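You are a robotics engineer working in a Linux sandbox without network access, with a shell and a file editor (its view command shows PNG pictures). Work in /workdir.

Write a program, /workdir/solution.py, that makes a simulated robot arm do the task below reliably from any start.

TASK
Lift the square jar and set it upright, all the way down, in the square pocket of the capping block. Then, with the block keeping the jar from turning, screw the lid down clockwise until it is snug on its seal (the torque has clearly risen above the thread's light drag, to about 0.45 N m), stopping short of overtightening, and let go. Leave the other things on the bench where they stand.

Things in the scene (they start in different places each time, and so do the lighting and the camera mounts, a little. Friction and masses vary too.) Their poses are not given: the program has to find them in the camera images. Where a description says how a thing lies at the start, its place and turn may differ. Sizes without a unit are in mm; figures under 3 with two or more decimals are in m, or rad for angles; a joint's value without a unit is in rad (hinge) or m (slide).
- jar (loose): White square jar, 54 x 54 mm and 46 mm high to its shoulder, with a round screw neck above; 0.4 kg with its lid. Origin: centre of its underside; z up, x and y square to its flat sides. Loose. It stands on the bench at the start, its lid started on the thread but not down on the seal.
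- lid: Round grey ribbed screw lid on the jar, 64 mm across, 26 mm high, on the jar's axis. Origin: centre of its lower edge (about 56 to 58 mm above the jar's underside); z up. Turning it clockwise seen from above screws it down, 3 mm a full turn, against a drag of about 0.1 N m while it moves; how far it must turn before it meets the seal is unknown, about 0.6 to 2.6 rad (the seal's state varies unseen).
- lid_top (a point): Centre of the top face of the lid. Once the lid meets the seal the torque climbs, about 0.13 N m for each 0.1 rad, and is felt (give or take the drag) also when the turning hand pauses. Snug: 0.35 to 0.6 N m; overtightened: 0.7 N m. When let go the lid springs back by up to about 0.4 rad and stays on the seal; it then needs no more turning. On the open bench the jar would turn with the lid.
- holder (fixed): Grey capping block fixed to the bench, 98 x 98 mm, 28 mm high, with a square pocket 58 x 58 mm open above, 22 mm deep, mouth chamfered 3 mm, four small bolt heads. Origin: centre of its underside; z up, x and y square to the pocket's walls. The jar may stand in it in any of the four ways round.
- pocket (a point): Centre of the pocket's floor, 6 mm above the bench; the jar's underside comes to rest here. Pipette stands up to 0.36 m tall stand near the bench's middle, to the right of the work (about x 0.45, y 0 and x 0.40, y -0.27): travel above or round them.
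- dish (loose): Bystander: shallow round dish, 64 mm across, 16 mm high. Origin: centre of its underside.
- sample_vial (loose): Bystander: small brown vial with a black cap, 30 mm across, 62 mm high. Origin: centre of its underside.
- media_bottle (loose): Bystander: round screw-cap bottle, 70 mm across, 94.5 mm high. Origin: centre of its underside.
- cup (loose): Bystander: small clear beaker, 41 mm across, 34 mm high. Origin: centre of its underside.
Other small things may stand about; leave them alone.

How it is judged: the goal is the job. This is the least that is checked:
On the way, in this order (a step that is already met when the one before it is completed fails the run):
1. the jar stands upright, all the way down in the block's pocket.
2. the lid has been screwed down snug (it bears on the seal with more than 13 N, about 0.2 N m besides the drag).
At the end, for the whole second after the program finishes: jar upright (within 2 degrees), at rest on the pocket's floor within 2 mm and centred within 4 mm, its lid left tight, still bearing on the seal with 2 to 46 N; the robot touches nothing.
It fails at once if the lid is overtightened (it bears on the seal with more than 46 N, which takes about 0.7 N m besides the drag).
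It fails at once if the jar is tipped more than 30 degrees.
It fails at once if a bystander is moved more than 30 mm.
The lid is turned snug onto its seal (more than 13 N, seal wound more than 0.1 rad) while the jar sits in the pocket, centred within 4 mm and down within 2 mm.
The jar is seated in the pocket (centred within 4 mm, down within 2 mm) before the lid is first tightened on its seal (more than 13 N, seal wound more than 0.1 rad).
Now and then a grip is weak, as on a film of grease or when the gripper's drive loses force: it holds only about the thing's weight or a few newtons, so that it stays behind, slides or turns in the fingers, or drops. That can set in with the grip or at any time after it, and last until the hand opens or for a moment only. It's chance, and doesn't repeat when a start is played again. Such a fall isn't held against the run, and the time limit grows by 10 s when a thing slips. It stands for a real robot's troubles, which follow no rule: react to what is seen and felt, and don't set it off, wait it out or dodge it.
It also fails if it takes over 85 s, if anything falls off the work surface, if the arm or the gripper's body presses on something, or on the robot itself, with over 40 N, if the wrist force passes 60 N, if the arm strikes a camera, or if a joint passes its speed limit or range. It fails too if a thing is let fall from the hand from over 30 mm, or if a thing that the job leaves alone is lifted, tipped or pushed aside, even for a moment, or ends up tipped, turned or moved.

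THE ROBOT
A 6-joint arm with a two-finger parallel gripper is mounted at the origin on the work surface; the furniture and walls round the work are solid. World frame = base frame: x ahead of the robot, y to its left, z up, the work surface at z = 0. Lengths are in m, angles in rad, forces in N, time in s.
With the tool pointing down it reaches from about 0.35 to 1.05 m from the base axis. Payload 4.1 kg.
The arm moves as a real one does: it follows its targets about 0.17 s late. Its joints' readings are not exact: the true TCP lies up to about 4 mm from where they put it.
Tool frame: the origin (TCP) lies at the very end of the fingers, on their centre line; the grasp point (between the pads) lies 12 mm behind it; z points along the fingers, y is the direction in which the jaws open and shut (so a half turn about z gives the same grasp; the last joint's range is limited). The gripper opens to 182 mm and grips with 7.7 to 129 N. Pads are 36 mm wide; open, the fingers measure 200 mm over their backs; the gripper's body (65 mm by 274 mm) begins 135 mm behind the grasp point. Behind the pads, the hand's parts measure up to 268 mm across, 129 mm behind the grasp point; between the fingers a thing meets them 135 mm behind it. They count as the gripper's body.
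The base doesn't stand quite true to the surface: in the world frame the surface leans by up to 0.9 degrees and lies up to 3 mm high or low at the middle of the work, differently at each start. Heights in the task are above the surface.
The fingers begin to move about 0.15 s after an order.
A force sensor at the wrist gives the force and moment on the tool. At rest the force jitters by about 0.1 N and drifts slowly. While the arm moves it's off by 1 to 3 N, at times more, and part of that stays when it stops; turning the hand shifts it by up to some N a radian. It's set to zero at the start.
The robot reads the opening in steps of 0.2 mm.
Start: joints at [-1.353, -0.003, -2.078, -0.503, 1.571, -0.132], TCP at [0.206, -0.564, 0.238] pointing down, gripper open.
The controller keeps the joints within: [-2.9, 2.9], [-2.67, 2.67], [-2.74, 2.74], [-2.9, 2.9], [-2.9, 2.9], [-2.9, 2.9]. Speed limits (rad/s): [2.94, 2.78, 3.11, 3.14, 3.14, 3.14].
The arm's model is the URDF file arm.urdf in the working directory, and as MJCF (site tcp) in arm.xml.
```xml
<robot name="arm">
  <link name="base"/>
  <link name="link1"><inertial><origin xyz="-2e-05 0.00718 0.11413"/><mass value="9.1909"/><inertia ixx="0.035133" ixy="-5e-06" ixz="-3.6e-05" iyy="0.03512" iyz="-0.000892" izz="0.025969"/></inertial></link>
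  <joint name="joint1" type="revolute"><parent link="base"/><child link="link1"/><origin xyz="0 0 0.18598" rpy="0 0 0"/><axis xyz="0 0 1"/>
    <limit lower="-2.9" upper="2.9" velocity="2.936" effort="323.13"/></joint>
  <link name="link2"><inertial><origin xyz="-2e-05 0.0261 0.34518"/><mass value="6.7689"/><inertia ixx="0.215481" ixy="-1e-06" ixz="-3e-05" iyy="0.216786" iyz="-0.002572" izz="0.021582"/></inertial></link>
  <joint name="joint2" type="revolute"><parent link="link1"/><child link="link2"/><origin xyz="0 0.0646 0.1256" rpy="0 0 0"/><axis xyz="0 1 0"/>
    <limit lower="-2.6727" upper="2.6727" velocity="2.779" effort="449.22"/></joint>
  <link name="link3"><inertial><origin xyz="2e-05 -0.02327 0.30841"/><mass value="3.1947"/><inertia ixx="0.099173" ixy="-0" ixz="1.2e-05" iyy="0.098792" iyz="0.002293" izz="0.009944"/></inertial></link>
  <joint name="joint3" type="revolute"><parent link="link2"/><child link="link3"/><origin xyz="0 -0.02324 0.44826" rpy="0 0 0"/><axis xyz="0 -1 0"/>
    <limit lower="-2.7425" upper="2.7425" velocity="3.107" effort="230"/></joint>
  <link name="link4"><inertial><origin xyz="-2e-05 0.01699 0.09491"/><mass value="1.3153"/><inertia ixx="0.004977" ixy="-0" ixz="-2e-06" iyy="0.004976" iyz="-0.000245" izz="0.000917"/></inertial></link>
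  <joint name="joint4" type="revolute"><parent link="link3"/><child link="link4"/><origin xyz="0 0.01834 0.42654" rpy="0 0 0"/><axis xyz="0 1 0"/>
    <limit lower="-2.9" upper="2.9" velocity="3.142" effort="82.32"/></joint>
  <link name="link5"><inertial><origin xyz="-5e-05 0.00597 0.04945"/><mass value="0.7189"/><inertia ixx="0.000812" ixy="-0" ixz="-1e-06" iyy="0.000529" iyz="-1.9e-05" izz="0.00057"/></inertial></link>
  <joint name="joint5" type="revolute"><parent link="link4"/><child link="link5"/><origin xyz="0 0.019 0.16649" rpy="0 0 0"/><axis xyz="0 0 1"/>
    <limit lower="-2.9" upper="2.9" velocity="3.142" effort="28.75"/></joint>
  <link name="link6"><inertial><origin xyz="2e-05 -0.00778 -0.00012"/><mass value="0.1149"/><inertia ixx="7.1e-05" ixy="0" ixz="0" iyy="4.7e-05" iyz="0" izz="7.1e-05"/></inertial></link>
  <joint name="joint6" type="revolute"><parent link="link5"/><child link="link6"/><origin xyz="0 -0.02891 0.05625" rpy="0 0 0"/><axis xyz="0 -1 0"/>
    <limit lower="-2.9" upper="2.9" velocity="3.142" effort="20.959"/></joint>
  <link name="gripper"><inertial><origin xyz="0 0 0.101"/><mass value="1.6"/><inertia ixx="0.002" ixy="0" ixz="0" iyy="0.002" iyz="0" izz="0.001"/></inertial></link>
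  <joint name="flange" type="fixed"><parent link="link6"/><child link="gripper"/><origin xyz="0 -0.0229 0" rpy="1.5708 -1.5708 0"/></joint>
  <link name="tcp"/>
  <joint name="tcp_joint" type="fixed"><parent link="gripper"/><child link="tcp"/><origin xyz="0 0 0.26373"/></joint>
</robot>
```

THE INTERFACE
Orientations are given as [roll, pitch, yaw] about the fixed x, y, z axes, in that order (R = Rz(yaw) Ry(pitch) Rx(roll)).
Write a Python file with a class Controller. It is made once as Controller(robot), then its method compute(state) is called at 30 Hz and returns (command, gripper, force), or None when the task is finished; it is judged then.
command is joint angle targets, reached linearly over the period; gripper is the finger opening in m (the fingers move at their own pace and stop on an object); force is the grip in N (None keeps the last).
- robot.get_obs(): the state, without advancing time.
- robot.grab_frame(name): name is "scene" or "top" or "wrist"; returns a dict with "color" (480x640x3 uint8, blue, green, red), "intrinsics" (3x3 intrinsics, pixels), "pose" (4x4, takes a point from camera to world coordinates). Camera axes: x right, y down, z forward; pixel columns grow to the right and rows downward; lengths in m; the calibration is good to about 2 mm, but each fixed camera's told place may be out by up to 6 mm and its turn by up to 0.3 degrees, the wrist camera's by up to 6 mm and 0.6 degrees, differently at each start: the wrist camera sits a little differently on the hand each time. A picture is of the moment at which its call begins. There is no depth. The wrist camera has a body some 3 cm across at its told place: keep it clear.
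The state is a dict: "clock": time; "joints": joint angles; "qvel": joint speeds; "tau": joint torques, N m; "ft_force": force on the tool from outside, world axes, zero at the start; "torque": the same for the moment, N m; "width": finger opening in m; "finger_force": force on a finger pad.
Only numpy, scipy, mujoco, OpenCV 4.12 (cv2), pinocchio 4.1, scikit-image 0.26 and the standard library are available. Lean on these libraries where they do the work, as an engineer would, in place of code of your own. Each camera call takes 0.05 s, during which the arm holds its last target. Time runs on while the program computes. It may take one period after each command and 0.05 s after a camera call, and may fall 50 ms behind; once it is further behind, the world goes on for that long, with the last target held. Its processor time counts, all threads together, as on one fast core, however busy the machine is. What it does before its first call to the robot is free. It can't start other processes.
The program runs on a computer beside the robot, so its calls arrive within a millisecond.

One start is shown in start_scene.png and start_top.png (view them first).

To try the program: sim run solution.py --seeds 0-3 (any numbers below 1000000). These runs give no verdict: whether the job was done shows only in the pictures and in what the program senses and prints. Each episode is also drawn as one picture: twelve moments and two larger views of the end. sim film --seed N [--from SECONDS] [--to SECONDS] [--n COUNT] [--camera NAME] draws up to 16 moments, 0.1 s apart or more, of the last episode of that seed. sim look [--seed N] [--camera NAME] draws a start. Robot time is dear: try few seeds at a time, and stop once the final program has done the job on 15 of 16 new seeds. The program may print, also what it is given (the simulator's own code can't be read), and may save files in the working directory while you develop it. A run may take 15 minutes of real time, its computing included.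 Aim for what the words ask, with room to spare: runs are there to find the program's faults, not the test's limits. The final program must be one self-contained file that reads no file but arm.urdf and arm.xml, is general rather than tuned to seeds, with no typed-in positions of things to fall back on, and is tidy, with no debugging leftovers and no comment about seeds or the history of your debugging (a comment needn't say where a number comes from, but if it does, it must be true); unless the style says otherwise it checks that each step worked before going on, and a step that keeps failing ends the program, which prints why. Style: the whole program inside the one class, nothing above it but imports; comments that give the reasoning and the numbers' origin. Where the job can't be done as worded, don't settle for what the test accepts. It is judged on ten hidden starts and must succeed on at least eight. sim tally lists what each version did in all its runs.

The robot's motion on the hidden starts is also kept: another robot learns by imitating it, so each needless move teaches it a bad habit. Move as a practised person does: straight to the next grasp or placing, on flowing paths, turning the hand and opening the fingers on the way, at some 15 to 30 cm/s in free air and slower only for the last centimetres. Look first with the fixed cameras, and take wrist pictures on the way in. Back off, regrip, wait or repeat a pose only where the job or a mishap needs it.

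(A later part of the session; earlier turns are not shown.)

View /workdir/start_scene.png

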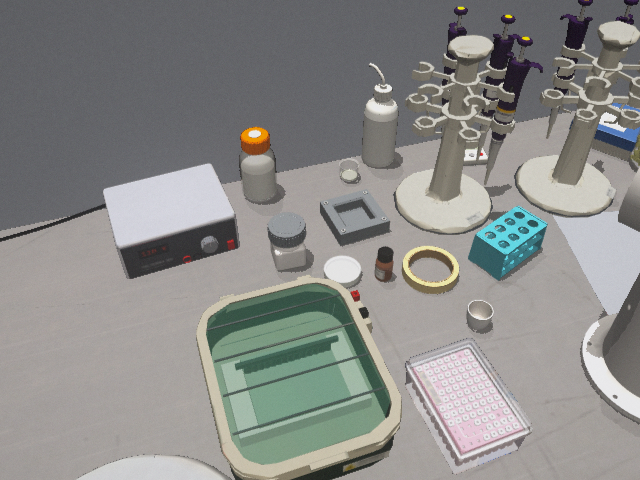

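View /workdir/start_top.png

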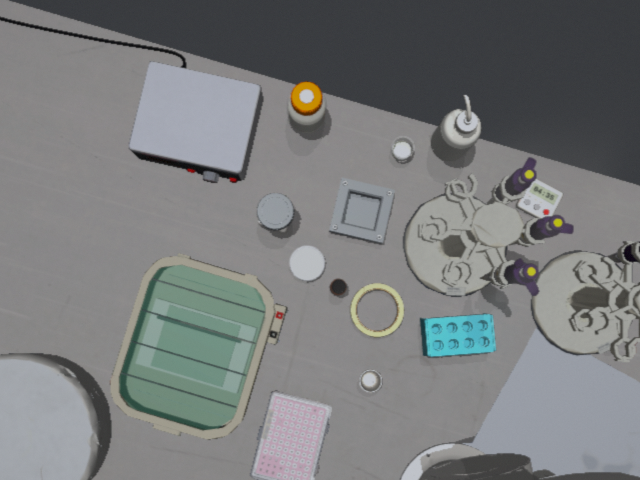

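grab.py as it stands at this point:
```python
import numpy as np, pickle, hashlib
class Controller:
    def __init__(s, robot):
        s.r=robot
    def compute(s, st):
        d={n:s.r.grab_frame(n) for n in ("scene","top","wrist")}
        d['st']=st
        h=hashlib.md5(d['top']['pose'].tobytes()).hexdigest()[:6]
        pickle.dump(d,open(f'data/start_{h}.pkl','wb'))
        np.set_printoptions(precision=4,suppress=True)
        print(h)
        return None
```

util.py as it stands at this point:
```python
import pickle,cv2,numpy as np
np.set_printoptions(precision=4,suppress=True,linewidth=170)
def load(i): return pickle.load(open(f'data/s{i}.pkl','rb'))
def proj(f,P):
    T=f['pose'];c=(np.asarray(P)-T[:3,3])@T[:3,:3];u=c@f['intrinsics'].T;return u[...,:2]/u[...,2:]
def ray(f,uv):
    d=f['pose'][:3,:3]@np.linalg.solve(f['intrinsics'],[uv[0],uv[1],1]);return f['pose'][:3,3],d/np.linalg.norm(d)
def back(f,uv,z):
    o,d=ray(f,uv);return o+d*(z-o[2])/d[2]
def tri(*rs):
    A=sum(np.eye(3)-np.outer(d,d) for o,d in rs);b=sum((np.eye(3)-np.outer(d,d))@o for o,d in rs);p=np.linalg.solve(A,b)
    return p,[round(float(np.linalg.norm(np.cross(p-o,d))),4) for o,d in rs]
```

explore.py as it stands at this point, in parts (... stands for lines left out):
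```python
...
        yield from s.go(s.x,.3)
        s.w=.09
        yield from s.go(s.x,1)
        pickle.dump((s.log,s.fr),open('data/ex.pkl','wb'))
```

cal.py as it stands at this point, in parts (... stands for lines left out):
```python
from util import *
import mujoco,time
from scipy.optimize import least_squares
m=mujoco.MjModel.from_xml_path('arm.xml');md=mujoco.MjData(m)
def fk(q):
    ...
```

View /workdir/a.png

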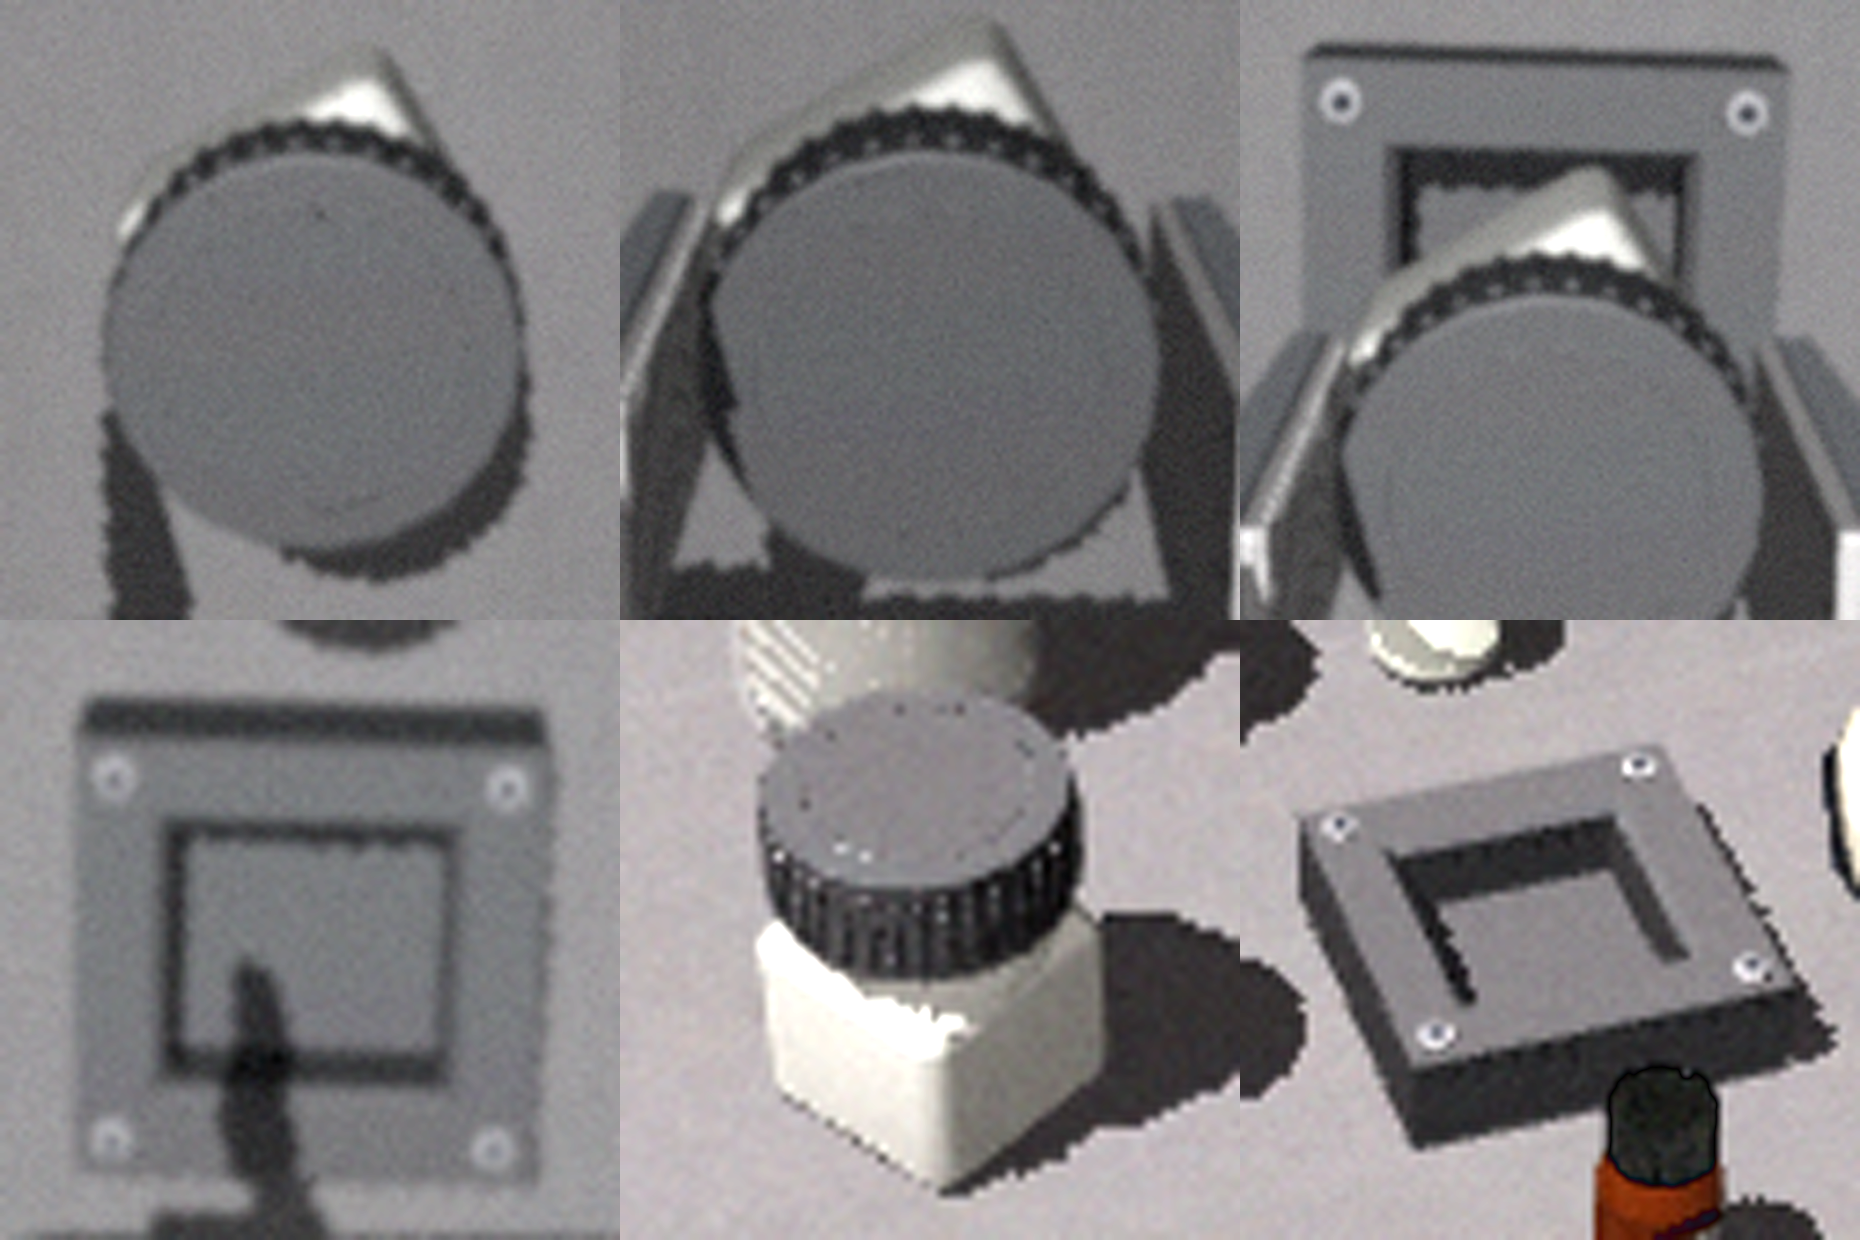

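```bash
cd /workdir; sim run grab.py --seeds 12-35 > g.txt; i=12; for h in $(grep -E '^    [0-9a-f]{6}$' g.txt); do mv data/start_$h.pkl data/s$i.pkl; i=$((i+1)); done
cat > solution.py <<'E'
import cv2
import mujoco
import numpy as np
from scipy.optimize import least_squares


class Controller:
    """Stands the jar in the capping block and screws its lid down snug.

    The lid (64 mm) overhangs the jar's flats (54 mm), so the jar is carried by
    its lid: the thread's drag keeps the two from turning against each other,
    and the same grip goes straight on to screw. The job is one generator that
    yields once per control period. A hand pose is (x, y, z, yaw) of the TCP,
    pointing down. Numbers marked "given" are from the task's description.
    """

    class Failed(Exception):
        """A step could not be done; the message says why."""

    DT = 1 / 30
    QUARTER = np.pi / 2
    UP = np.array([0.0, 0.0, 1.0, 0.0])
    CORNERS = np.array([1 + 1j, -1 + 1j, -1 - 1j, 1 - 1j])
    TRIES = 4

    # The things (given, unless noted).
    JAR_HALF, SHOULDER = 0.027, 0.046
    LID_R, LID_H, LID_TOP = 0.032, 0.026, 0.083
    RIM_R = 0.031           # the lid's flat top, measured in wrist pictures
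    BLOCK_HALF, BLOCK_H, MOUTH_HALF, FLOOR = 0.049, 0.028, 0.031, 0.006
    BOLT_HALF, BOLT_Z = 0.041, 0.029    # bolt heads, measured in pictures
    PITCH = 0.003 / (2 * np.pi)
    STANDS = np.array([[0.40, -0.27], [0.45, 0.0]])
    STAND_R = 0.112         # their arms reach 0.10 m in the pictures; plus margin
    OVER_STANDS = 0.40      # 0.36 m tall, plus margin

    # The hand.
    BODY_HALF = np.array([0.0325, 0.137])   # given: 65 x 274 mm
    DEPTH = 0.022           # fingertips below the lid's top: most of its 26 mm
    OPEN = 0.082            # 9 mm a side round the lid, slim between neighbours
    SHUT = 0.050            # well under the lid's size, so an empty hand shows
    GRIP = 40.0             # 0.45 N m is 7 N along each pad: needs friction 0.2

    # The thread.
    SNUG = 0.45             # given
    SEAL_RATE = 1.6         # N m/rad; given 1.3, taken stiffer to err short
    FULL_TURN = 3.1         # 2.6 rad to the seal, 0.3 on it, 0.2 for the jar's play

    def __init__(self, robot):
        cv2.setNumThreads(1)
        self.robot = robot
        self.model = mujoco.MjModel.from_xml_path("arm.xml")
        self.data = mujoco.MjData(self.model)
        self.state = self.q = self.target = self.hand = self.opening = None
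        self.wrenches = []              # force and z moment, one row per period
        self.tare = np.zeros(4)
        self.mount = self.mount_fix = self.clutter = self.tall = None
        self.lid = self.block = None    # centres of the lid's top and of the bolts
        self.jar_yaw = self.block_yaw = None
        self.yaw_votes = np.zeros(90)   # evidence for each degree of the jar's turn
        self.job = self._job()

    def compute(self, state):
        self.state = state
        self.hand = self._pose_of(self._fk(state["joints"]))
        self.wrenches.append(np.r_[state["ft_force"], state["torque"][2]])
        if self.q is None:
            self.q, self.target = np.array(state["joints"]), self.hand.copy()
            self.opening = state["width"]
        try:
            next(self.job)
        except StopIteration:
            return None
        except self.Failed as why:
            print(f"Giving up: {why}")
            return None
        self.q = self._ik(self.target)
        return self.q, self.opening, self.GRIP

    # ------------------------------------------------------------------ the job

    def _job(self):
        self._calibrate_wrist()
        self._survey()
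        route = self._route_over_stands()
        for _ in range(self.TRIES):
            trouble = ((yield from self._pick(route)) or (yield from self._carry())
                       or (yield from self._seat()))
            if not trouble:
                break
            print(f"Mishap: {trouble}")
            yield from self._recover()
            route = []
        else:
            raise self.Failed(f"the jar is not in the pocket after {self.TRIES} tries")
        snug = yield from self._screw()
        yield from self._release()
        yield from self._move([self.target + 0.05 * self.UP])
        yield from self._settle()
        if not snug:
            raise self.Failed("the lid's torque never rose to snug")

    def _route_over_stands(self):
        """Corners of the way to the jar: up, over both stands, down beyond them."""
        first, last = self.STANDS
        rise = self.target[:2] + 0.3 * (first - self.target[:2])
        away = self.lid[:2] - last
        beyond = last + (self.STAND_R + 0.04) * away / np.linalg.norm(away)
        # The slope ends 0.10 m over the lid, which is above all its neighbours.
        return [np.r_[rise, self.OVER_STANDS], np.r_[first, self.OVER_STANDS],
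                np.r_[beyond, self.OVER_STANDS], self.lid + [0, 0, 0.10]]

    def _pick(self, route):
        """Go to the lid, correcting the aim with wrist pictures, and grip it.

        Like the other steps, it returns what went wrong, or None.
        """
        def grasp():
            return np.r_[self.lid - [0, 0, self.DEPTH], yaw]

        yaw = self._choose_yaw()
        # The hand turns evenly along the route and is done before the last drop.
        run = np.linalg.norm(np.diff([self.target[:3], *route], axis=0), axis=1).cumsum()
        corners = [np.r_[p, np.interp(s, [0, run[-1]], [self.target[3], yaw])]
                   for p, s in zip(route, run)]
        # Fingertip heights over the lid for pictures: the high ones show the
        # block too, and the lowest still leaves time to correct the aim.
        looks = [0.27, 0.18, 0.07] if route else []
        seen = not route
        for _ in self._move(corners + [grasp()], goal=grasp):
            if looks and self.hand[1] > self.STANDS[1, 1] and self.hand[2] - self.lid[2] < looks[0]:
                looks.pop(0)
                frame = self._wrist_frame()
                self._see_block(frame)
                seen = self._see_jar(frame, 0.008 if seen else 0.025) or seen
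                if looks:
                    yaw = self._choose_yaw(yaw)
                elif not seen:
                    return "the wrist camera does not see the lid where expected"
            if self._felt()[2] > 12:    # well over the 3 N error in motion
                return "the fingers met something on the way down"
            yield
        if not (yield from self._grip()):
            return "no firm grip on the lid"
        return None

    def _carry(self):
        """Swing the jar in one arc to just over the pocket's mouth, square to it."""
        def over_mouth():
            yaw = self.block_yaw - turn_in_hand
            yaw = planned + self._wrap(yaw - planned)
            xy = self.block[:2] - self._turned(self.held[:2], yaw)
            return np.r_[xy, self._seat_height() + self.BLOCK_H - self.FLOOR + 0.004, yaw]

        frame = self._wrist_frame()
        self._see_jar(frame, 0.008)
        start = self.target.copy()
        # The lid's top in the hand (z up), and the jar's turn against the hand's.
        self.held = np.r_[self._turned(self.lid[:2] - self.hand[:2], -self.hand[3]),
                          self.lid[2] - self.hand[2]]
        turn_in_hand = self.jar_yaw - self.hand[3]
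        places, costs = self._placings(start[3:])
        planned = places[0, costs[0].argmin()]
        end = over_mouth()
        top = self._seat_height() - self.FLOOR + self._carry_height()
        top = max(top, start[2] + 0.015)
        corners = [np.r_[start[:2], top, start[3]], np.r_[end[:2], top, end[3]], end]
        lifted = near = False
        for _ in self._move(corners, goal=over_mouth, speed=0.22, blend=0.028, end_speed=0.03):
            if self.state["width"] < 2 * self.LID_R - 0.006:
                return "the jar slipped out of the fingers"
            if not lifted and self.hand[2] > start[2] + 0.010:
                lifted = True
                if self._see_slide(self._wrist_frame()) > 0.004 or not self._firm():
                    yield from self._put_back(start)
                    return "the jar slid in the fingers as it was lifted"
            elif lifted and not near and np.linalg.norm(self.hand[:2] - end[:2]) < 0.035:
                near = True
                frame = self._wrist_frame(holding=True)
                self._see_block(frame)
                self._see_slide(frame)
            if np.linalg.norm(self._felt()[:3]) > 25:
                return "the jar met something on the way"
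            yield
        return None

    def _put_back(self, start):
        """Lower a badly held jar onto the spot it came from, until it stands."""
        self.target = self.hand.copy()
        for _ in self._move([start], speed=0.04):
            if self._felt()[2] > 3:
                break
            yield

    def _seat(self):
        """Lower the jar by feel until the pocket's floor takes its weight."""
        resting = 0
        for _ in range(int(6 / self.DT)):
            if self.state["width"] < 2 * self.LID_R - 0.006:
                return "the jar slipped out of the fingers over the pocket"
            felt = self._felt()
            # The hanging jar reads -4 N, so more than -1 N means it is borne.
            if felt[2] < -1:
                # The arm is stiff and 0.17 s late: creep the last millimetres.
                left = self.target[2] - self._seat_height()
                self.target[2] -= np.clip(5 * left, 0.007, 0.04) * self.DT
                self._comply(press=None)
                resting = 0
            else:
                if felt[2] > 8:
                    self.target[2] = max(self.target[2], self.hand[2])
                self._comply(press=3.0)
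                resting += 1
            # Caught on the chamfer it would be 19 mm or more too high.
            high = self.hand[2] - self._seat_height()
            if resting >= 3 and abs(high) < 0.007:
                print(f"Jar seated, {1000 * high:+.1f} mm from the expected height")
                return None
            if resting > 1.5 / self.DT or high < -0.007:
                break
            yield
        return "the jar did not come to rest on the pocket's floor"

    def _recover(self):
        """Let go, rise just clear of the lid and find the jar again."""
        self.target = self.hand.copy()
        yield from self._release()
        bench = self.block[2] - self.BOLT_Z
        for height in (0.13, 0.22):     # higher only if the first view lacks it
            yield from self._move([np.r_[self.target[:2], bench + height, self.target[3]]])
            yield from self._settle()
            if self._refind_jar(self._wrist_frame()):
                return
        raise self.Failed("the jar is not to be seen standing upright")

    def _screw(self):
        """Turn the lid in strokes as long as the stands allow; True once snug."""
        turned = 0.0
        while True:
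            start = self.target[3]
            torque = yield from self._stroke(start - min(self._room(start, -1), self.FULL_TURN))
            turned += start - self.hand[3]
            # A stroke that ends just short is still well inside 0.35 to 0.6 N m.
            if torque > self.SNUG - 0.04:
                print(f"Lid snug at {torque:.2f} N m after {turned:.2f} rad")
                return True
            if turned > self.TRIES * self.FULL_TURN or self.state["clock"] > 75:
                return False
            # Wind back only as far as the lid can still need; after a slip
            # that is unknown, so take a generous stroke.
            need = self.FULL_TURN - turned + 0.5 if turned < self.FULL_TURN else 2.0
            back = self.target[3] + min(self._room(self.target[3], +1), need)
            for _ in range(self.TRIES):
                yield from self._release()
                axis = self.target[:2] + self._turned(self.held[:2], self.target[3])
                self.held = np.array([0.0, 0.0, self.DEPTH])
                yield from self._move([np.r_[axis, self._seat_height(), back]])
                if (yield from self._grip()):
                    break
            else:
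                return False

    def _stroke(self, end):
        """Turn clockwise until snug, slipping or at yaw `end`; returns the torque."""
        rate = peak = 0.0
        seal_yaw = None
        for _ in range(int(8 / self.DT)):
            torque = self._felt()[3]
            peak = max(peak, torque)
            if torque >= self.SNUG or self.hand[3] - end < 0.01:
                break
            if seal_yaw is None and torque > 0.22:  # twice the drag
                seal_yaw = self.hand[3]
            # From there the seal is snug within 0.2 rad. A torque that falls,
            # or fails to climb, means the pads are sliding round the lid.
            if not self._firm() or (seal_yaw is not None and (
                    torque < peak - 0.12 or seal_yaw - self.hand[3] > 0.5)):
                print("Mishap: the fingers slid round the lid")
                break
            left = max(self.target[3] - end, 0.0)
            rate = min(rate + 5 * self.DT, 1.1, np.sqrt(2 * 5 * left))
            # The hand will still turn through the angle by which it trails its
            # target, so keep that within what the seal has left to give.
            spare = (self.SNUG + 0.05 - torque) / self.SEAL_RATE - (self.hand[3] - self.target[3])
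            step = np.clip(min(spare, left), 0.0, rate * self.DT)
            # Turn about the lid's axis, and follow it down the thread.
            arm = self._turned(self.held[:2], self.target[3])
            self.target += np.r_[arm - self._turned(arm, -step), -self.PITCH * step, -step]
            self._comply(press=2.0)
            yield
        return torque

    # ------------------------------------------------------------ hand and touch

    def _grip(self):
        """Close on the lid; True if the fingers hold something of its size."""
        self.opening = self.SHUT
        firm = 0
        for _ in range(int(1 / self.DT)):
            if self.state["width"] > self.OPEN - 0.004:
                # Last free moment before contact: zero the sensor's drift here.
                self.tare = np.mean(self.wrenches[-4:], axis=0)
            firm = firm + 1 if self._firm() else 0
            if firm == 3:
                return True
            yield
        return False

    def _firm(self):
        return (abs(self.state["width"] - 2 * self.LID_R) < 0.004
                and self.state["finger_force"] > self.GRIP / 2)

    def _release(self):
        self.opening = self.OPEN
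        for _ in range(int(2 / self.DT)):
            if self.state["width"] > 2 * self.LID_R + 0.004:
                return
            yield
        raise self.Failed("the fingers do not open")

    def _felt(self):
        """Force and z moment on the hand from outside, averaged over 0.1 s."""
        return np.mean(self.wrenches[-3:], axis=0) - self.tare

    def _comply(self, press):
        """Give way to side forces and, if asked, bear down with `press` newtons."""
        error = self._felt()[:3]
        error[2] = 0.0 if press is None else error[2] - press
        error -= np.clip(error, -1.5, 1.5)      # the sensor's own error
        self.target[:3] += np.clip(0.00015 * error, -0.01, 0.01) * self.DT

    def _seat_height(self):
        """Height of the TCP when the held jar stands on the pocket's floor."""
        return self.block[2] - self.BOLT_Z + self.FLOOR + self.LID_TOP - self.held[2]

    # ------------------------------------------------------------------ planning

    def _stand_gap(self, xy, yaw):
        """Room between the near stand and the lowered hand's body or camera."""
        to_stand = self.STANDS[1] - xy
        local = (to_stand[0] + 1j * to_stand[1]) * np.exp(-1j * yaw)
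        body = np.hypot(np.maximum(abs(local.real) - self.BODY_HALF[0], 0),
                        np.maximum(abs(local.imag) - self.BODY_HALF[1], 0))
        camera = abs(local - self.mount[0, 3]) - 0.02
        return np.minimum(body, camera) - self.STAND_R

    @staticmethod
    def _in_range(xy, yaw):
        """Whether joint 6 (2.9 rad, less a margin) can give this yaw at xy."""
        # Joint 6 = joint 1 - yaw; the model's arm is 0.079 m off joint 1's axis.
        joint1 = np.arctan2(xy[1], xy[0]) - np.arcsin(0.079 / np.hypot(*xy))
        return abs(joint1 - yaw) < 2.75

    def _room(self, yaw, sense):
        """How far the hand over the block can turn from `yaw` (-1: clockwise)."""
        turns = np.arange(0, self.FULL_TURN + 0.1, 0.02)
        yaws = np.add.outer(yaw, sense * turns)
        gap = self._stand_gap(self.block[:2], yaws)
        # A hand that starts inside the margin may still turn out of it.
        free = (gap >= np.minimum(gap[..., :1], 0)) & self._in_range(self.block[:2], yaws)
        free[..., -1] = False
        return turns[np.maximum(free.argmin(axis=-1) - 1, 0)]

    def _placings(self, picks):
        """For each yaw at the pick: the yaws that fit the pocket, and their costs.

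        Costs are in radians of lost first stroke; turning in the air counts for
        less, and each millimetre inside the stand's margin for one.
        """
        turns = self._wrap(self.block_yaw - self.jar_yaw) + self.QUARTER * np.arange(-1, 2)
        places = picks[:, None] + turns
        gap = np.min([self._stand_gap(self.lid[:2] + s * (self.block - self.lid)[:2],
                                      picks[:, None] + s * turns)
                      for s in np.linspace(0, 1, 7)], axis=0)
        costs = (0.3 * abs(turns) - np.minimum(self._room(places, -1), self.FULL_TURN)
                 + 1000 * np.maximum(-gap - 0.003, 0) + 100 * np.maximum(0.002 - gap, 0)
                 + 100 * ~self._in_range(self.block[:2], places))
        return places, costs

    def _choose_yaw(self, planned=None):
        """The yaw to grip at: fingers clear of neighbours, first stroke long."""
        picks = np.arange(-np.pi, np.pi, 0.03)
        costs = self._placings(picks)[1].min(axis=1) + 100 * ~self._in_range(self.lid[:2], picks)
        # The backs of the open fingertips: 36 mm wide, 9 mm thick (given).
        backs = np.add.outer([-0.018, 0, 0.018], np.array([1j, -1j]) * (self.OPEN / 2 + 0.009))
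        spots = complex(*self.lid[:2]) + np.outer(np.exp(1j * picks), backs.ravel())
        costs += 200 * np.maximum(0.018 - self.clutter(spots).min(axis=1), 0)
        # Of equal choices take the nearest, and once under way stick to it.
        costs += 0.05 * abs(picks - self.target[3]) if planned is None else 0.6 * abs(picks - planned)
        return picks[costs.argmin()]

    def _carry_height(self):
        """How high the jar's underside must travel: 20 mm over what is in its way."""
        way = np.linspace(complex(*self.lid[:2]), complex(*self.block[:2]), 30)
        reach = self.JAR_HALF * np.sqrt(2) + 0.010
        if self.tall(way).min() < reach + 0.015:    # the bottle is wider than its cap
            return 0.140 + 0.020                    # its height, cap on, in the pictures
        if self.clutter(way).min() < reach:
            return 0.062 + 0.020                    # the vial, tallest of the rest
        return self.BLOCK_H + 0.020

    # -------------------------------------------------------------------- motion

    def _move(self, corners, goal=None, speed=0.30, blend=0.09, end_speed=0.0):
        """Run through `corners` without stopping, rounding each over `blend`.

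        `goal`, if given, tells the latest estimate of the last corner; the
        difference is eased in on the way.
        """
        points = np.array([self.target, *corners])
        scale = np.array([1, 1, 1, 0.15])       # 0.3 m/s counts as 2 rad/s
        u = np.linspace(0, 1, 30)[:, None]
        path = [points[:1]]
        for before, corner, after in zip(points, points[1:], points[2:]):
            a, b = (corner + (p - corner) * min(0.5, blend / (np.linalg.norm((p - corner)[:3]) + 1e-9))
                    for p in (before, after))
            path.append((1 - u) ** 2 * a + 2 * u * (1 - u) * corner + u ** 2 * b)
        path = np.vstack(path + [points[-1:]])
        along = np.r_[0, np.linalg.norm(np.diff(path * scale, axis=0), axis=1).cumsum()]
        if along[-1] < 1e-4:
            return
        s, ds = np.linspace(0, along[-1], int(along[-1] / 0.003) + 5, retstep=True)
        path = self._interp(s, along, path)
        # Speed along the path: a gentle 0.7 m/s2 to start and stop, twice that in bends.
        accel = 0.7
        bend = np.linalg.norm(np.gradient(np.gradient(path * scale, ds, axis=0), ds, axis=0), axis=1)
        v2 = np.minimum(speed ** 2, 2 * accel / (bend + 1e-9))
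        if goal:    # arriving at a thing: slow down over the last centimetres
            v2 = np.minimum(v2, (0.04 + 2.5 * (s[-1] - s)) ** 2)
        v2[0], v2[-1] = 0.0, end_speed ** 2
        v = np.sqrt((v2 + 2 * accel * abs(s[:, None] - s)).min(axis=1))
        times = np.r_[0, (2 * ds / (v[1:] + v[:-1])).cumsum()]
        ticks = np.linspace(0, times[-1], int(times[-1] / self.DT) + 2)[1:]
        eased, shift = np.zeros(4), np.zeros(4)
        for k, pose in enumerate(self._interp(ticks, times, path)):
            if goal:
                gain = max(0.25, 1 / (len(ticks) - k))
                most = 0.15 * self.DT / scale
                eased += np.clip(gain * (goal() - points[-1] - eased), -most, most)
                shift += gain * (eased - shift)
            self.target = pose + shift
            yield

    def _settle(self):
        """Let the arm, which is 0.17 s late, catch up with its target."""
        for _ in range(6):
            yield

    def _fk(self, q):
        self.data.qpos[:] = q
        mujoco.mj_kinematics(self.model, self.data)
        tcp = np.eye(4)
        tcp[:3, :3], tcp[:3, 3] = self.data.site("tcp").xmat.reshape(3, 3), self.data.site("tcp").xpos
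        return tcp

    def _ik(self, pose):
        """Newton steps from the last command, which is never far off."""
        c, s = np.cos(pose[3]), np.sin(pose[3])
        axes = np.array([[c, s, 0], [s, -c, 0], [0, 0, -1]])
        q, jac = self.q, np.zeros((6, 6))
        for _ in range(3):
            tcp = self._fk(q)
            mujoco.mj_comPos(self.model, self.data)
            mujoco.mj_jacSite(self.model, self.data, jac[:3], jac[3:], self.model.site("tcp").id)
            error = np.r_[pose[:3] - tcp[:3, 3], 0.5 * np.cross(tcp[:3, :3].T, axes).sum(axis=0)]
            q = q + np.linalg.solve(jac, error)
        return q

    @staticmethod
    def _pose_of(tcp):
        return np.r_[tcp[:3, 3], np.arctan2(tcp[1, 0], tcp[0, 0])]

    @staticmethod
    def _interp(x, xs, rows):
        return np.column_stack([np.interp(x, xs, column) for column in rows.T])

    @staticmethod
    def _turned(xy, angle):
        z = complex(*xy) * np.exp(1j * angle)
        return np.array([z.real, z.imag])

    def _wrap(self, angle):
        """The smallest turn that does the same for a square."""
        return (angle + self.QUARTER / 2) % self.QUARTER - self.QUARTER / 2

    # ------------------------------------------------------- sight: fixed cameras

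    def _survey(self):
        """Find block, jar and clutter to about 10 mm with the fixed cameras.

        Block and lid are grey on a grey bench, so they are found by outline.
        """
        top, scene = self.robot.grab_frame("top"), self.robot.grab_frame("scene")
        # Searched: the bench within reach to the left of the stands, at 2 mm a pixel.
        area = (self.STANDS[1] + [0.10, 0.30], 0.26, 0.002)
        edges = self._edge_field(self._plan_view(top, self.BLOCK_H, *area))
        yaws = np.radians(np.arange(0, 90, 5))
        side = np.tile(1 + 1j * np.linspace(-0.9, 0.9, 30), 4)
        scores = []
        for yaw in yaws:
            normals = np.repeat(np.exp(1j * (yaw + self.QUARTER * np.arange(4))), 30)
            outline = np.outer([self.BLOCK_HALF, self.MOUTH_HALF], side * normals).ravel()
            scores.append(self._match(edges, outline / area[2], np.tile(normals, 2)))
        k, row, col = np.unravel_index(np.argmax(scores), np.shape(scores))
        if scores[k][row, col] < 0.45:
            raise self.Failed("the capping block is not to be seen")
        grid = self._plan_grid(*area)
        self.block, self.block_yaw = self._point(grid[row, col], self.BOLT_Z), yaws[k]

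        # The dish is as round and as wide as the lid, but only the lid's rim is
        # a circle at this height for both cameras (to 24 mm, their joint error).
        view = self._plan_view(top, self.LID_TOP, *area)
        second = cv2.dilate(self._match_rim(self._plan_view(scene, self.LID_TOP, *area), area[2]),
                            cv2.getStructuringElement(cv2.MORPH_ELLIPSE, (25, 25)))
        tint = view / np.median(view, axis=(0, 1))
        colour, light = np.ptp(tint, axis=2), tint.mean(axis=2)
        on_block = abs(grid - complex(*self.block[:2])) < 0.07
        score = self._match_rim(view, area[2]) + second - cv2.blur(colour, (21, 21)) - on_block
        if score.max() < 0.6:
            raise self.Failed("the jar is not to be seen")
        centre = grid.flat[score.argmax()]
        self.lid = self._point(centre, self.LID_TOP)
        for frame in (scene, top):
            self._see_jar(frame, 0.026)

        # Clutter is whatever is coloured, brighter than the bench or darker than
        # a shadow; the one tall bystander, the bottle, has an orange cap.
        others = ~on_block & (abs(grid - centre) > 0.045)
        self.clutter = self._distance_to(grid, others & ((colour > 0.15) | (light > 1.25) | (light < 0.25)))
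        self.tall = self._distance_to(grid, tint[..., 2] - tint[..., 0] > 0.8)

    @staticmethod
    def _distance_to(grid, mask):
        """A function that tells how far places (x + iy) are from the masked cells."""
        mask = cv2.morphologyEx(mask.astype(np.uint8), cv2.MORPH_OPEN, np.ones((3, 3)))
        cell = abs(grid[0, 1] - grid[0, 0])
        distance = cell * cv2.distanceTransform(1 - mask, cv2.DIST_L2, 5)

        def lookup(places):
            at = (places - grid[0, 0]) / cell
            return map_coordinates(distance, [at.imag, at.real], order=1, mode="nearest")
        return lookup

    # -------------------------------------------------------- sight: wrist camera

    def _calibrate_wrist(self):
        """Find how the camera really sits from the hand's own edges in its picture.

        Its told pose is out by up to 6 mm and 0.6 degrees; the pocket leaves 2 mm.
        """
        frame = self.robot.grab_frame("wrist")
        told = np.linalg.inv(self._fk(self.state["joints"])) @ frame["pose"]
        image = cv2.GaussianBlur(frame["color"].astype(np.float32), (0, 0), 0.8)
        # Tool frame: the body's lower edge (x as fitted over many pictures),
        # then the tip and the far side of each pad.
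        lines = [((0.0272, -0.04, -0.147), (0.0272, 0.04, -0.147))]
        for y in np.array([-0.5, 0.5]) * self.state["width"]:
            lines += [((-0.015, y, 0), (0.015, y, 0)), ((-0.018, y, -0.003), (-0.018, y, -0.035))]
        points = np.array([np.linspace(a, b, 20) for a, b in lines])
        spread = np.repeat([0.004, 0.006], 3)   # likely errors of place and turn

        def camera(error):
            pose = told.copy()
            pose[:3, 3] += error[:3]
            pose[:3, :3] = cv2.Rodrigues(error[3:])[0] @ told[:3, :3]
            return dict(frame, pose=pose)

        def misfit(error):
            off = self._project(camera(error), points).ravel() - found
            return np.r_[(off / normals).real, error / spread]

        error = np.zeros(6)
        for reach in (28, 8, 3):    # pixels; the near body edge can be far out
            pixels = self._project(camera(error), points)
            normals = 1j * np.gradient(pixels, axis=1).ravel()
            normals /= abs(normals)
            found = self._snap_to_edges(image, pixels.ravel(), normals, reach)
            error = least_squares(misfit, error, loss="soft_l1", f_scale=0.5,
                                  x_scale=spread, ftol=1e-4).x
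        if np.median(abs(misfit(error))) > 1:
            print("The fingers' edges are unclear; using the wrist camera's told pose")
            error = np.zeros(6)
        self.mount = camera(error)["pose"]
        self.mount_fix = np.linalg.inv(told) @ self.mount

    def _wrist_frame(self, holding=False):
        """A wrist picture with its pose corrected, and a mask of what the hand hides."""
        frame = dict(self.robot.grab_frame("wrist"))
        frame["pose"] = frame["pose"] @ self.mount_fix
        frame["hand"] = self._pose_of(frame["pose"] @ np.linalg.inv(self.mount))
        half = self.state["width"] / 2
        solids = [[(x, y, -0.147) for x in (-0.03, 0.029) for y in (-0.137, 0.137)]]
        solids += [[(x, side * (half + y), z) for x in (-0.022, 0.022)
                    for y, z in ((-0.003, 0.003), (0.012, 0.003), (-0.003, -0.141), (0.03, -0.141))]
                   for side in (-1, 1)]
        if holding:
            solids.append([(0.036 * np.cos(a), 0.036 * np.sin(a), z - self.DEPTH)
                           for a in np.arange(12) * np.pi / 6 for z in (0, self.LID_TOP)])
        frame["hidden"] = np.zeros(frame["color"].shape[:2], np.uint8)
        for solid in solids:
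            pixels = self._project(dict(frame, pose=self.mount), np.array(solid))
            hull = cv2.convexHull(np.c_[pixels.real, pixels.imag].astype(np.int32))
            cv2.fillConvexPoly(frame["hidden"], hull, 1)
        return frame

    def _see_block(self, frame):
        """Update the block's pose from its bolt heads; True if enough were seen."""
        cell, reach = 0.0007, 26        # searched: 18 mm round each expected bolt
        model = self.BOLT_HALF * self.CORNERS * np.exp(1j * self.block_yaw)
        bolts = complex(*self.block[:2]) + model
        pixels = self._project(frame, self._point(bolts, self.block[2]))
        shown = map_coordinates(frame["hidden"], [pixels.imag, pixels.real], order=0, cval=1) == 0
        if shown.sum() < 2:
            return False
        # A bolt head is a bright ring, 9 mm across. Taken against the median of
        # its surroundings, in ratio, it looks the same in light and in shadow.
        radius = abs(self._plan_grid((0, 0), 10 * cell, cell))
        ring = cv2.GaussianBlur(((radius < 0.0045) & (radius > 0.0015)).astype(np.float32), (0, 0), 1.2)
        maps = []
        for bolt in bolts[shown]:
            grey = self._plan_view(frame, self.block[2], (bolt.real, bolt.imag),
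                                   (reach + 10) * cell, cell).mean(axis=2)
            ratio = (grey + 1) / (cv2.medianBlur(grey.astype(np.uint8), 23) + np.float32(1))
            maps.append(cv2.matchTemplate(np.clip(ratio, 0.97, 1.3), ring, cv2.TM_CCOEFF_NORMED))
        # First the shift that suits all bolts, then each one's own peak near it.
        offsets = self._plan_grid((0, 0), reach * cell, cell)
        common = offsets.flat[sum(cv2.blur(cv2.dilate(m, np.ones((9, 9))), (5, 5)) for m in maps).argmax()]
        pairs = []
        for corner, bolt, match in zip(model[shown], bolts[shown], maps):
            match = match * (abs(offsets - common) < 0.007)
            if match.max() > 0.6:
                weights = np.maximum(match - 0.75 * match.max(), 0)
                pairs.append((corner, bolt + np.average(offsets, weights=weights)))
        if len(pairs) < 2:
            return False
        corners, seen = np.array(pairs).T
        zoom, centre = np.polyfit(corners, seen, 1)
        if (abs(abs(zoom) - 1) > 0.03 or abs(np.angle(zoom)) > 0.12
                or abs(zoom * corners + centre - seen).max() > 0.0015):
            return False
        # The pattern's apparent size tells its distance along the line of sight.
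        eye = frame["pose"][:3, 3]
        self.block = eye + (self._point(centre, self.block[2]) - eye) / abs(zoom)
        self.block_yaw += np.angle(zoom)
        return True

    def _find_rim(self, frame, guess, reach):
        """The lid's top near `guess`, as seen at that height: (centre, zoom) or None."""
        cell = 0.001
        area = (guess[:2], reach + 0.04, cell)
        view, grid = self._plan_view(frame, guess[2], *area), self._plan_grid(*area)
        view = cv2.GaussianBlur(view, (0, 0), 0.7)
        score = self._match_rim(view, cell) * (abs(grid - complex(*guess[:2])) <= reach)
        _, best, _, peak = cv2.minMaxLoc(score)
        if best < 0.25:
            return None
        normals = np.exp(2j * np.pi * np.arange(72) / 72)
        rim = self._snap_to_edges(view, complex(*peak) + self.RIM_R / cell * normals, normals, 2)
        x, y, r = least_squares(lambda p: abs(rim - complex(*p[:2])) - p[2],
                                [*peak, self.RIM_R / cell], loss="cauchy", f_scale=0.3, ftol=1e-4).x
        return self._point(grid[0, 0] + cell * complex(x, y), guess[2]), r * cell / self.RIM_R, best

    def _see_jar(self, frame, reach):
        """Update the standing jar's place and turn; True if its lid was seen."""
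        rim = self._find_rim(frame, self.lid, reach)
        if rim is None:
            return False
        self.lid = rim[0]
        self.yaw_votes += self._yaw_evidence(frame, self.lid)
        self.jar_yaw = np.radians(gaussian_filter1d(self.yaw_votes, 1.5, mode="wrap").argmax())
        return True

    def _yaw_evidence(self, frame, lid):
        """For each degree of turn, how many pixels of the jar's edges the picture shows."""
        eye = frame["pose"][:3, 3]
        axis, foot = complex(*lid[:2]), lid[2] - self.LID_TOP
        to_eye = complex(*eye[:2]) - axis
        facing = np.exp(1j * np.radians(np.arange(360)))[:, None]
        # The part of the picture that holds the jar.
        box = self._project(frame, self._point(axis + 0.04 * self.CORNERS, np.array([[foot], [lid[2]]])))
        origin = complex(int(box.real.min()), int(box.imag.min()))
        size = (int(np.ptp(box.real)) + 2, int(np.ptp(box.imag)) + 2)
        crop = cv2.warpAffine(frame["color"], np.array([[1, 0, -origin.real], [0, 1, -origin.imag]]),
                              size, borderMode=cv2.BORDER_REPLICATE).astype(np.float32)
        edges = self._edge_field(cv2.GaussianBlur(crop, (0, 0), 0.7), soft=4.0)
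        votes = np.zeros(360)
        # Each side has a foot edge, seen if the side faces the camera, and a
        # shoulder edge, rounded, so that it shows about 1 mm further in.
        faces_eye = (to_eye / facing).real > self.JAR_HALF
        for half, z, shown in ((self.JAR_HALF, foot + 0.001, faces_eye),
                               (self.JAR_HALF - 0.001, foot + self.SHOULDER - 0.001, True)):
            spots = facing * (half + 1j * np.linspace(-0.023, 0.023, 16))
            for level in lid[2] - self.LID_H * np.array([0, 0.5, 1]):   # not behind the lid
                shown = shown & (abs(spots + (to_eye - spots) * (level - z) / (eye[2] - z))
                                 > self.LID_R + 0.0015)
            pixels = self._project(frame, self._point(axis + spots, z)) - origin
            step = np.gradient(pixels, axis=1)
            field = map_coordinates(edges, [pixels.imag, pixels.real], order=1)
            votes += (shown * abs(step) * -(field * np.conj(step / abs(step)) ** 2).real).sum(axis=1)
        return votes.reshape(4, 90).sum(axis=0)

    def _see_slide(self, frame):
        """How far the jar has slid down the pads since last seen; updates the hold."""
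        hand, eye = frame["hand"], frame["pose"][:3, 3]
        lid = hand[:3] + np.r_[self._turned(self.held[:2], hand[3]), self.held[2]]
        rim = self._find_rim(frame, lid - [0, 0, 0.005], 0.008)
        if rim is None:
            return 0.0
        # The camera looks from the side: find where its line of sight through
        # the rim's centre meets the jar's axis.
        sight = rim[0] - eye
        slide = lid[2] - eye[2] - sight[2] * ((lid - eye)[:2] @ sight[:2]) / (sight[:2] @ sight[:2])
        if slide > 0.002:
            self.held[2] -= slide
        return slide

    def _refind_jar(self, frame):
        """Search the wrist picture for the jar, on the bench or on the block."""
        top = self.block[2] - self.BOLT_Z + self.LID_TOP
        rims = [self._find_rim(frame, np.r_[self.hand[:2], top + rise], 0.10)
                for rise in (0.0, self.BLOCK_H - 0.004)]
        rims = [rim for rim in rims if rim]
        if not rims:
            return False
        centre, zoom, _ = max(rims, key=lambda rim: rim[2])
        eye = frame["pose"][:3, 3]
        self.lid = eye + (centre - eye) / zoom
        self.yaw_votes[:] = 0
        return self._see_jar(frame, 0.008)

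    # -------------------------------------------------------------- sight: basics
    # Places in a level plane, and pixels, are complex numbers: x + iy.

    @staticmethod
    def _point(place, z):
        return np.stack(np.broadcast_arrays(np.real(place), np.imag(place), z), axis=-1)

    @staticmethod
    def _project(frame, points):
        pose = frame["pose"]
        u = (points - pose[:3, 3]) @ pose[:3, :3] @ frame["intrinsics"].T
        return (u[..., 0] + 1j * u[..., 1]) / u[..., 2]

    @staticmethod
    def _plan_grid(centre, half, cell):
        """The place of each pixel of a plan view."""
        n = round(half / cell)
        steps = cell * np.arange(-n, n + 1)
        return complex(*centre) + steps + 1j * steps[:, None]

    @staticmethod
    def _plan_view(frame, z, centre, half, cell):
        """The picture redrawn as a map, true to scale for things at height z."""
        n, pose = round(half / cell), frame["pose"]
        corner = np.r_[np.subtract(centre, n * cell), z] - pose[:3, 3]
        warp = frame["intrinsics"] @ pose[:3, :3].T @ np.c_[[cell, 0, 0], [0, cell, 0], corner]
        return cv2.warpPerspective(frame["color"], warp, (2 * n + 1, 2 * n + 1),
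                                   flags=cv2.INTER_LINEAR | cv2.WARP_INVERSE_MAP,
                                   borderMode=cv2.BORDER_REPLICATE).astype(np.float32)

    @staticmethod
    def _edge_field(image, soft=1.6):
        """Edges as complex numbers of twice the gradient's angle.

        The size nears 1 for gradients above `soft` grey levels a pixel, so faint
        edges count like strong ones, whichever side is the brighter.
        """
        gx, gy = cv2.Sobel(image, -1, 1, 0, scale=1 / 8), cv2.Sobel(image, -1, 0, 1, scale=1 / 8)
        xx, yy, xy = (cv2.transform(p, np.full((1, 3), 1 / 3)) for p in (gx * gx, gy * gy, gx * gy))
        return (xx - yy + 2j * xy) / (xx + yy + soft ** 2)

    @staticmethod
    def _match(edges, outline, normals):
        """The share of an outline (in pixels) that shows, for each place of its centre."""
        n = int(abs(outline).max()) + 1
        kernel = np.zeros((2 * n + 1, 2 * n + 1), np.complex64)
        np.add.at(kernel, (np.rint(outline.imag).astype(int) + n, np.rint(outline.real).astype(int) + n),
                  normals ** 2 / len(normals))
        return sum(cv2.filter2D(part(edges).astype(np.float32), -1, part(kernel).copy(),
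                                borderType=cv2.BORDER_CONSTANT) for part in (np.real, np.imag))

    def _match_rim(self, view, cell):
        """Match for the lid's top: a circle, plain inside (unlike its lower edge)."""
        edges = self._edge_field(view)
        normals = np.exp(2j * np.pi * np.arange(180) / 180)
        inside = (abs(self._plan_grid((0, 0), self.RIM_R, cell)) < self.RIM_R - 0.004).astype(np.float32)
        busy = cv2.filter2D(abs(edges).astype(np.float32), -1, inside / inside.sum())
        return self._match(edges, self.RIM_R / cell * normals, normals) - 0.5 * busy
E
sed -i 's/^from scipy.optimize/from scipy.ndimage import gaussian_filter1d, map_coordinates\nfrom scipy.optimize/' solution.py
cat > off.py <<'E'
from util import *
from solution import Controller
import time,sys
class R:
    def __init__(s,d): s.d=d
    def grab_frame(s,n): return s.d[n]
def mk(d):
    c=Controller(R(d));c.state=d['st'];c.target=c.hand=c._pose_of(c._fk(d['st']['joints']));c._calibrate_wrist();c._survey();return c
if __name__=='__main__':
  out=[]
  for i in range(36):
    d=load(i);t=time.time();c=mk(d);y=c._choose_yaw();t=time.time()-t
    pl,co=c._placings(np.array([y]));p=pl[0,co[0].argmin()]
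    e=[]
    for n in('scene','top'):
        r=c._find_rim(d[n],c.lid,.026)
        if r: v=c._yaw_evidence(d[n],r[0]);e+=[(round(r[2],2),round(float(r[1]),3),int(v.argmax()),round(v.max()))]
        else: e+=[None]
    print(i,'%.2fs'%t,c.block[:2].round(3),c.lid[:2].round(3),e,'pick %.2f place %.2f room %.2f'%(y,p,c._room(p,-1)),c._carry_height())
    v=cv2.resize(d['top']['color'],None,fx=1,fy=1)
    def dr(z,h,col): u=c._project(d['top'],c._point(z,h));cv2.polylines(v,[np.rint(np.c_[u.real,u.imag]).astype(np.int32)],True,col,1)
    L=complex(*c.lid[:2]);B=complex(*c.block[:2]);C=c.CORNERS
    dr(B+.049*C*np.exp(1j*c.block_yaw),.028,(0,0,255));dr(L+.027*C*np.exp(1j*c.jar_yaw),.046,(0,255,0));dr(L+(.018*C.real+.05j*C.imag)*np.exp(1j*y),.07,(255,0,0))
    out.append(v[80:300,180:490])
  cv2.imwrite('a.png',np.vstack([np.hstack(out[k:k+6]) for k in range(0,36,6)]))
  c=mk(load(2));log,fr=pickle.load(open('data/ex.pkl','rb'))
  for k,f in enumerate(fr[2:],2):
    c.robot.d['wrist']=f;c.state=f['st'];t=time.time();F=c._wrist_frame(k>12);ok=c._see_block(F);t1=time.time()
    print(k,F['hand'].round(3),ok,c.block,round(np.degrees(c.block_yaw),1),end=' ')
    if k<=12:
        r=c._find_rim(F,c.lid,.02);v=c._yaw_evidence(F,r[0]);print(r[0],round(r[1],3),round(r[2],2),v.argmax(),round(v.max()),end='')
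    print(' t %.3f %.3f'%(t1-t,time.time()-t1))
E
python3 off.py
```

View /workdir/a.png

```text
Traceback (most recent call last):
  File "/workdir/off.py", line 12, in <module>
    d=load(i);t=time.time();c=mk(d);y=c._choose_yaw();t=time.time()-t
                              ~~^^^
  File "/workdir/off.py", line 8, in mk
    c=Controller(R(d));c.state=d['st'];c.target=c.hand=c._pose_of(c._fk(d['st']['joints']));c._calibrate_wrist();c._survey();return c
                                                                                            ~~~~~~~~~~~~~~~~~~^^
  File "/workdir/solution.py", line 578, in _calibrate_wrist
    found = self._snap_to_edges(image, pixels.ravel(), normals, reach)
            ^^^^^^^^^^^^^^^^^^^
AttributeError: 'Controller' object has no attribute '_snap_to_edges'
```

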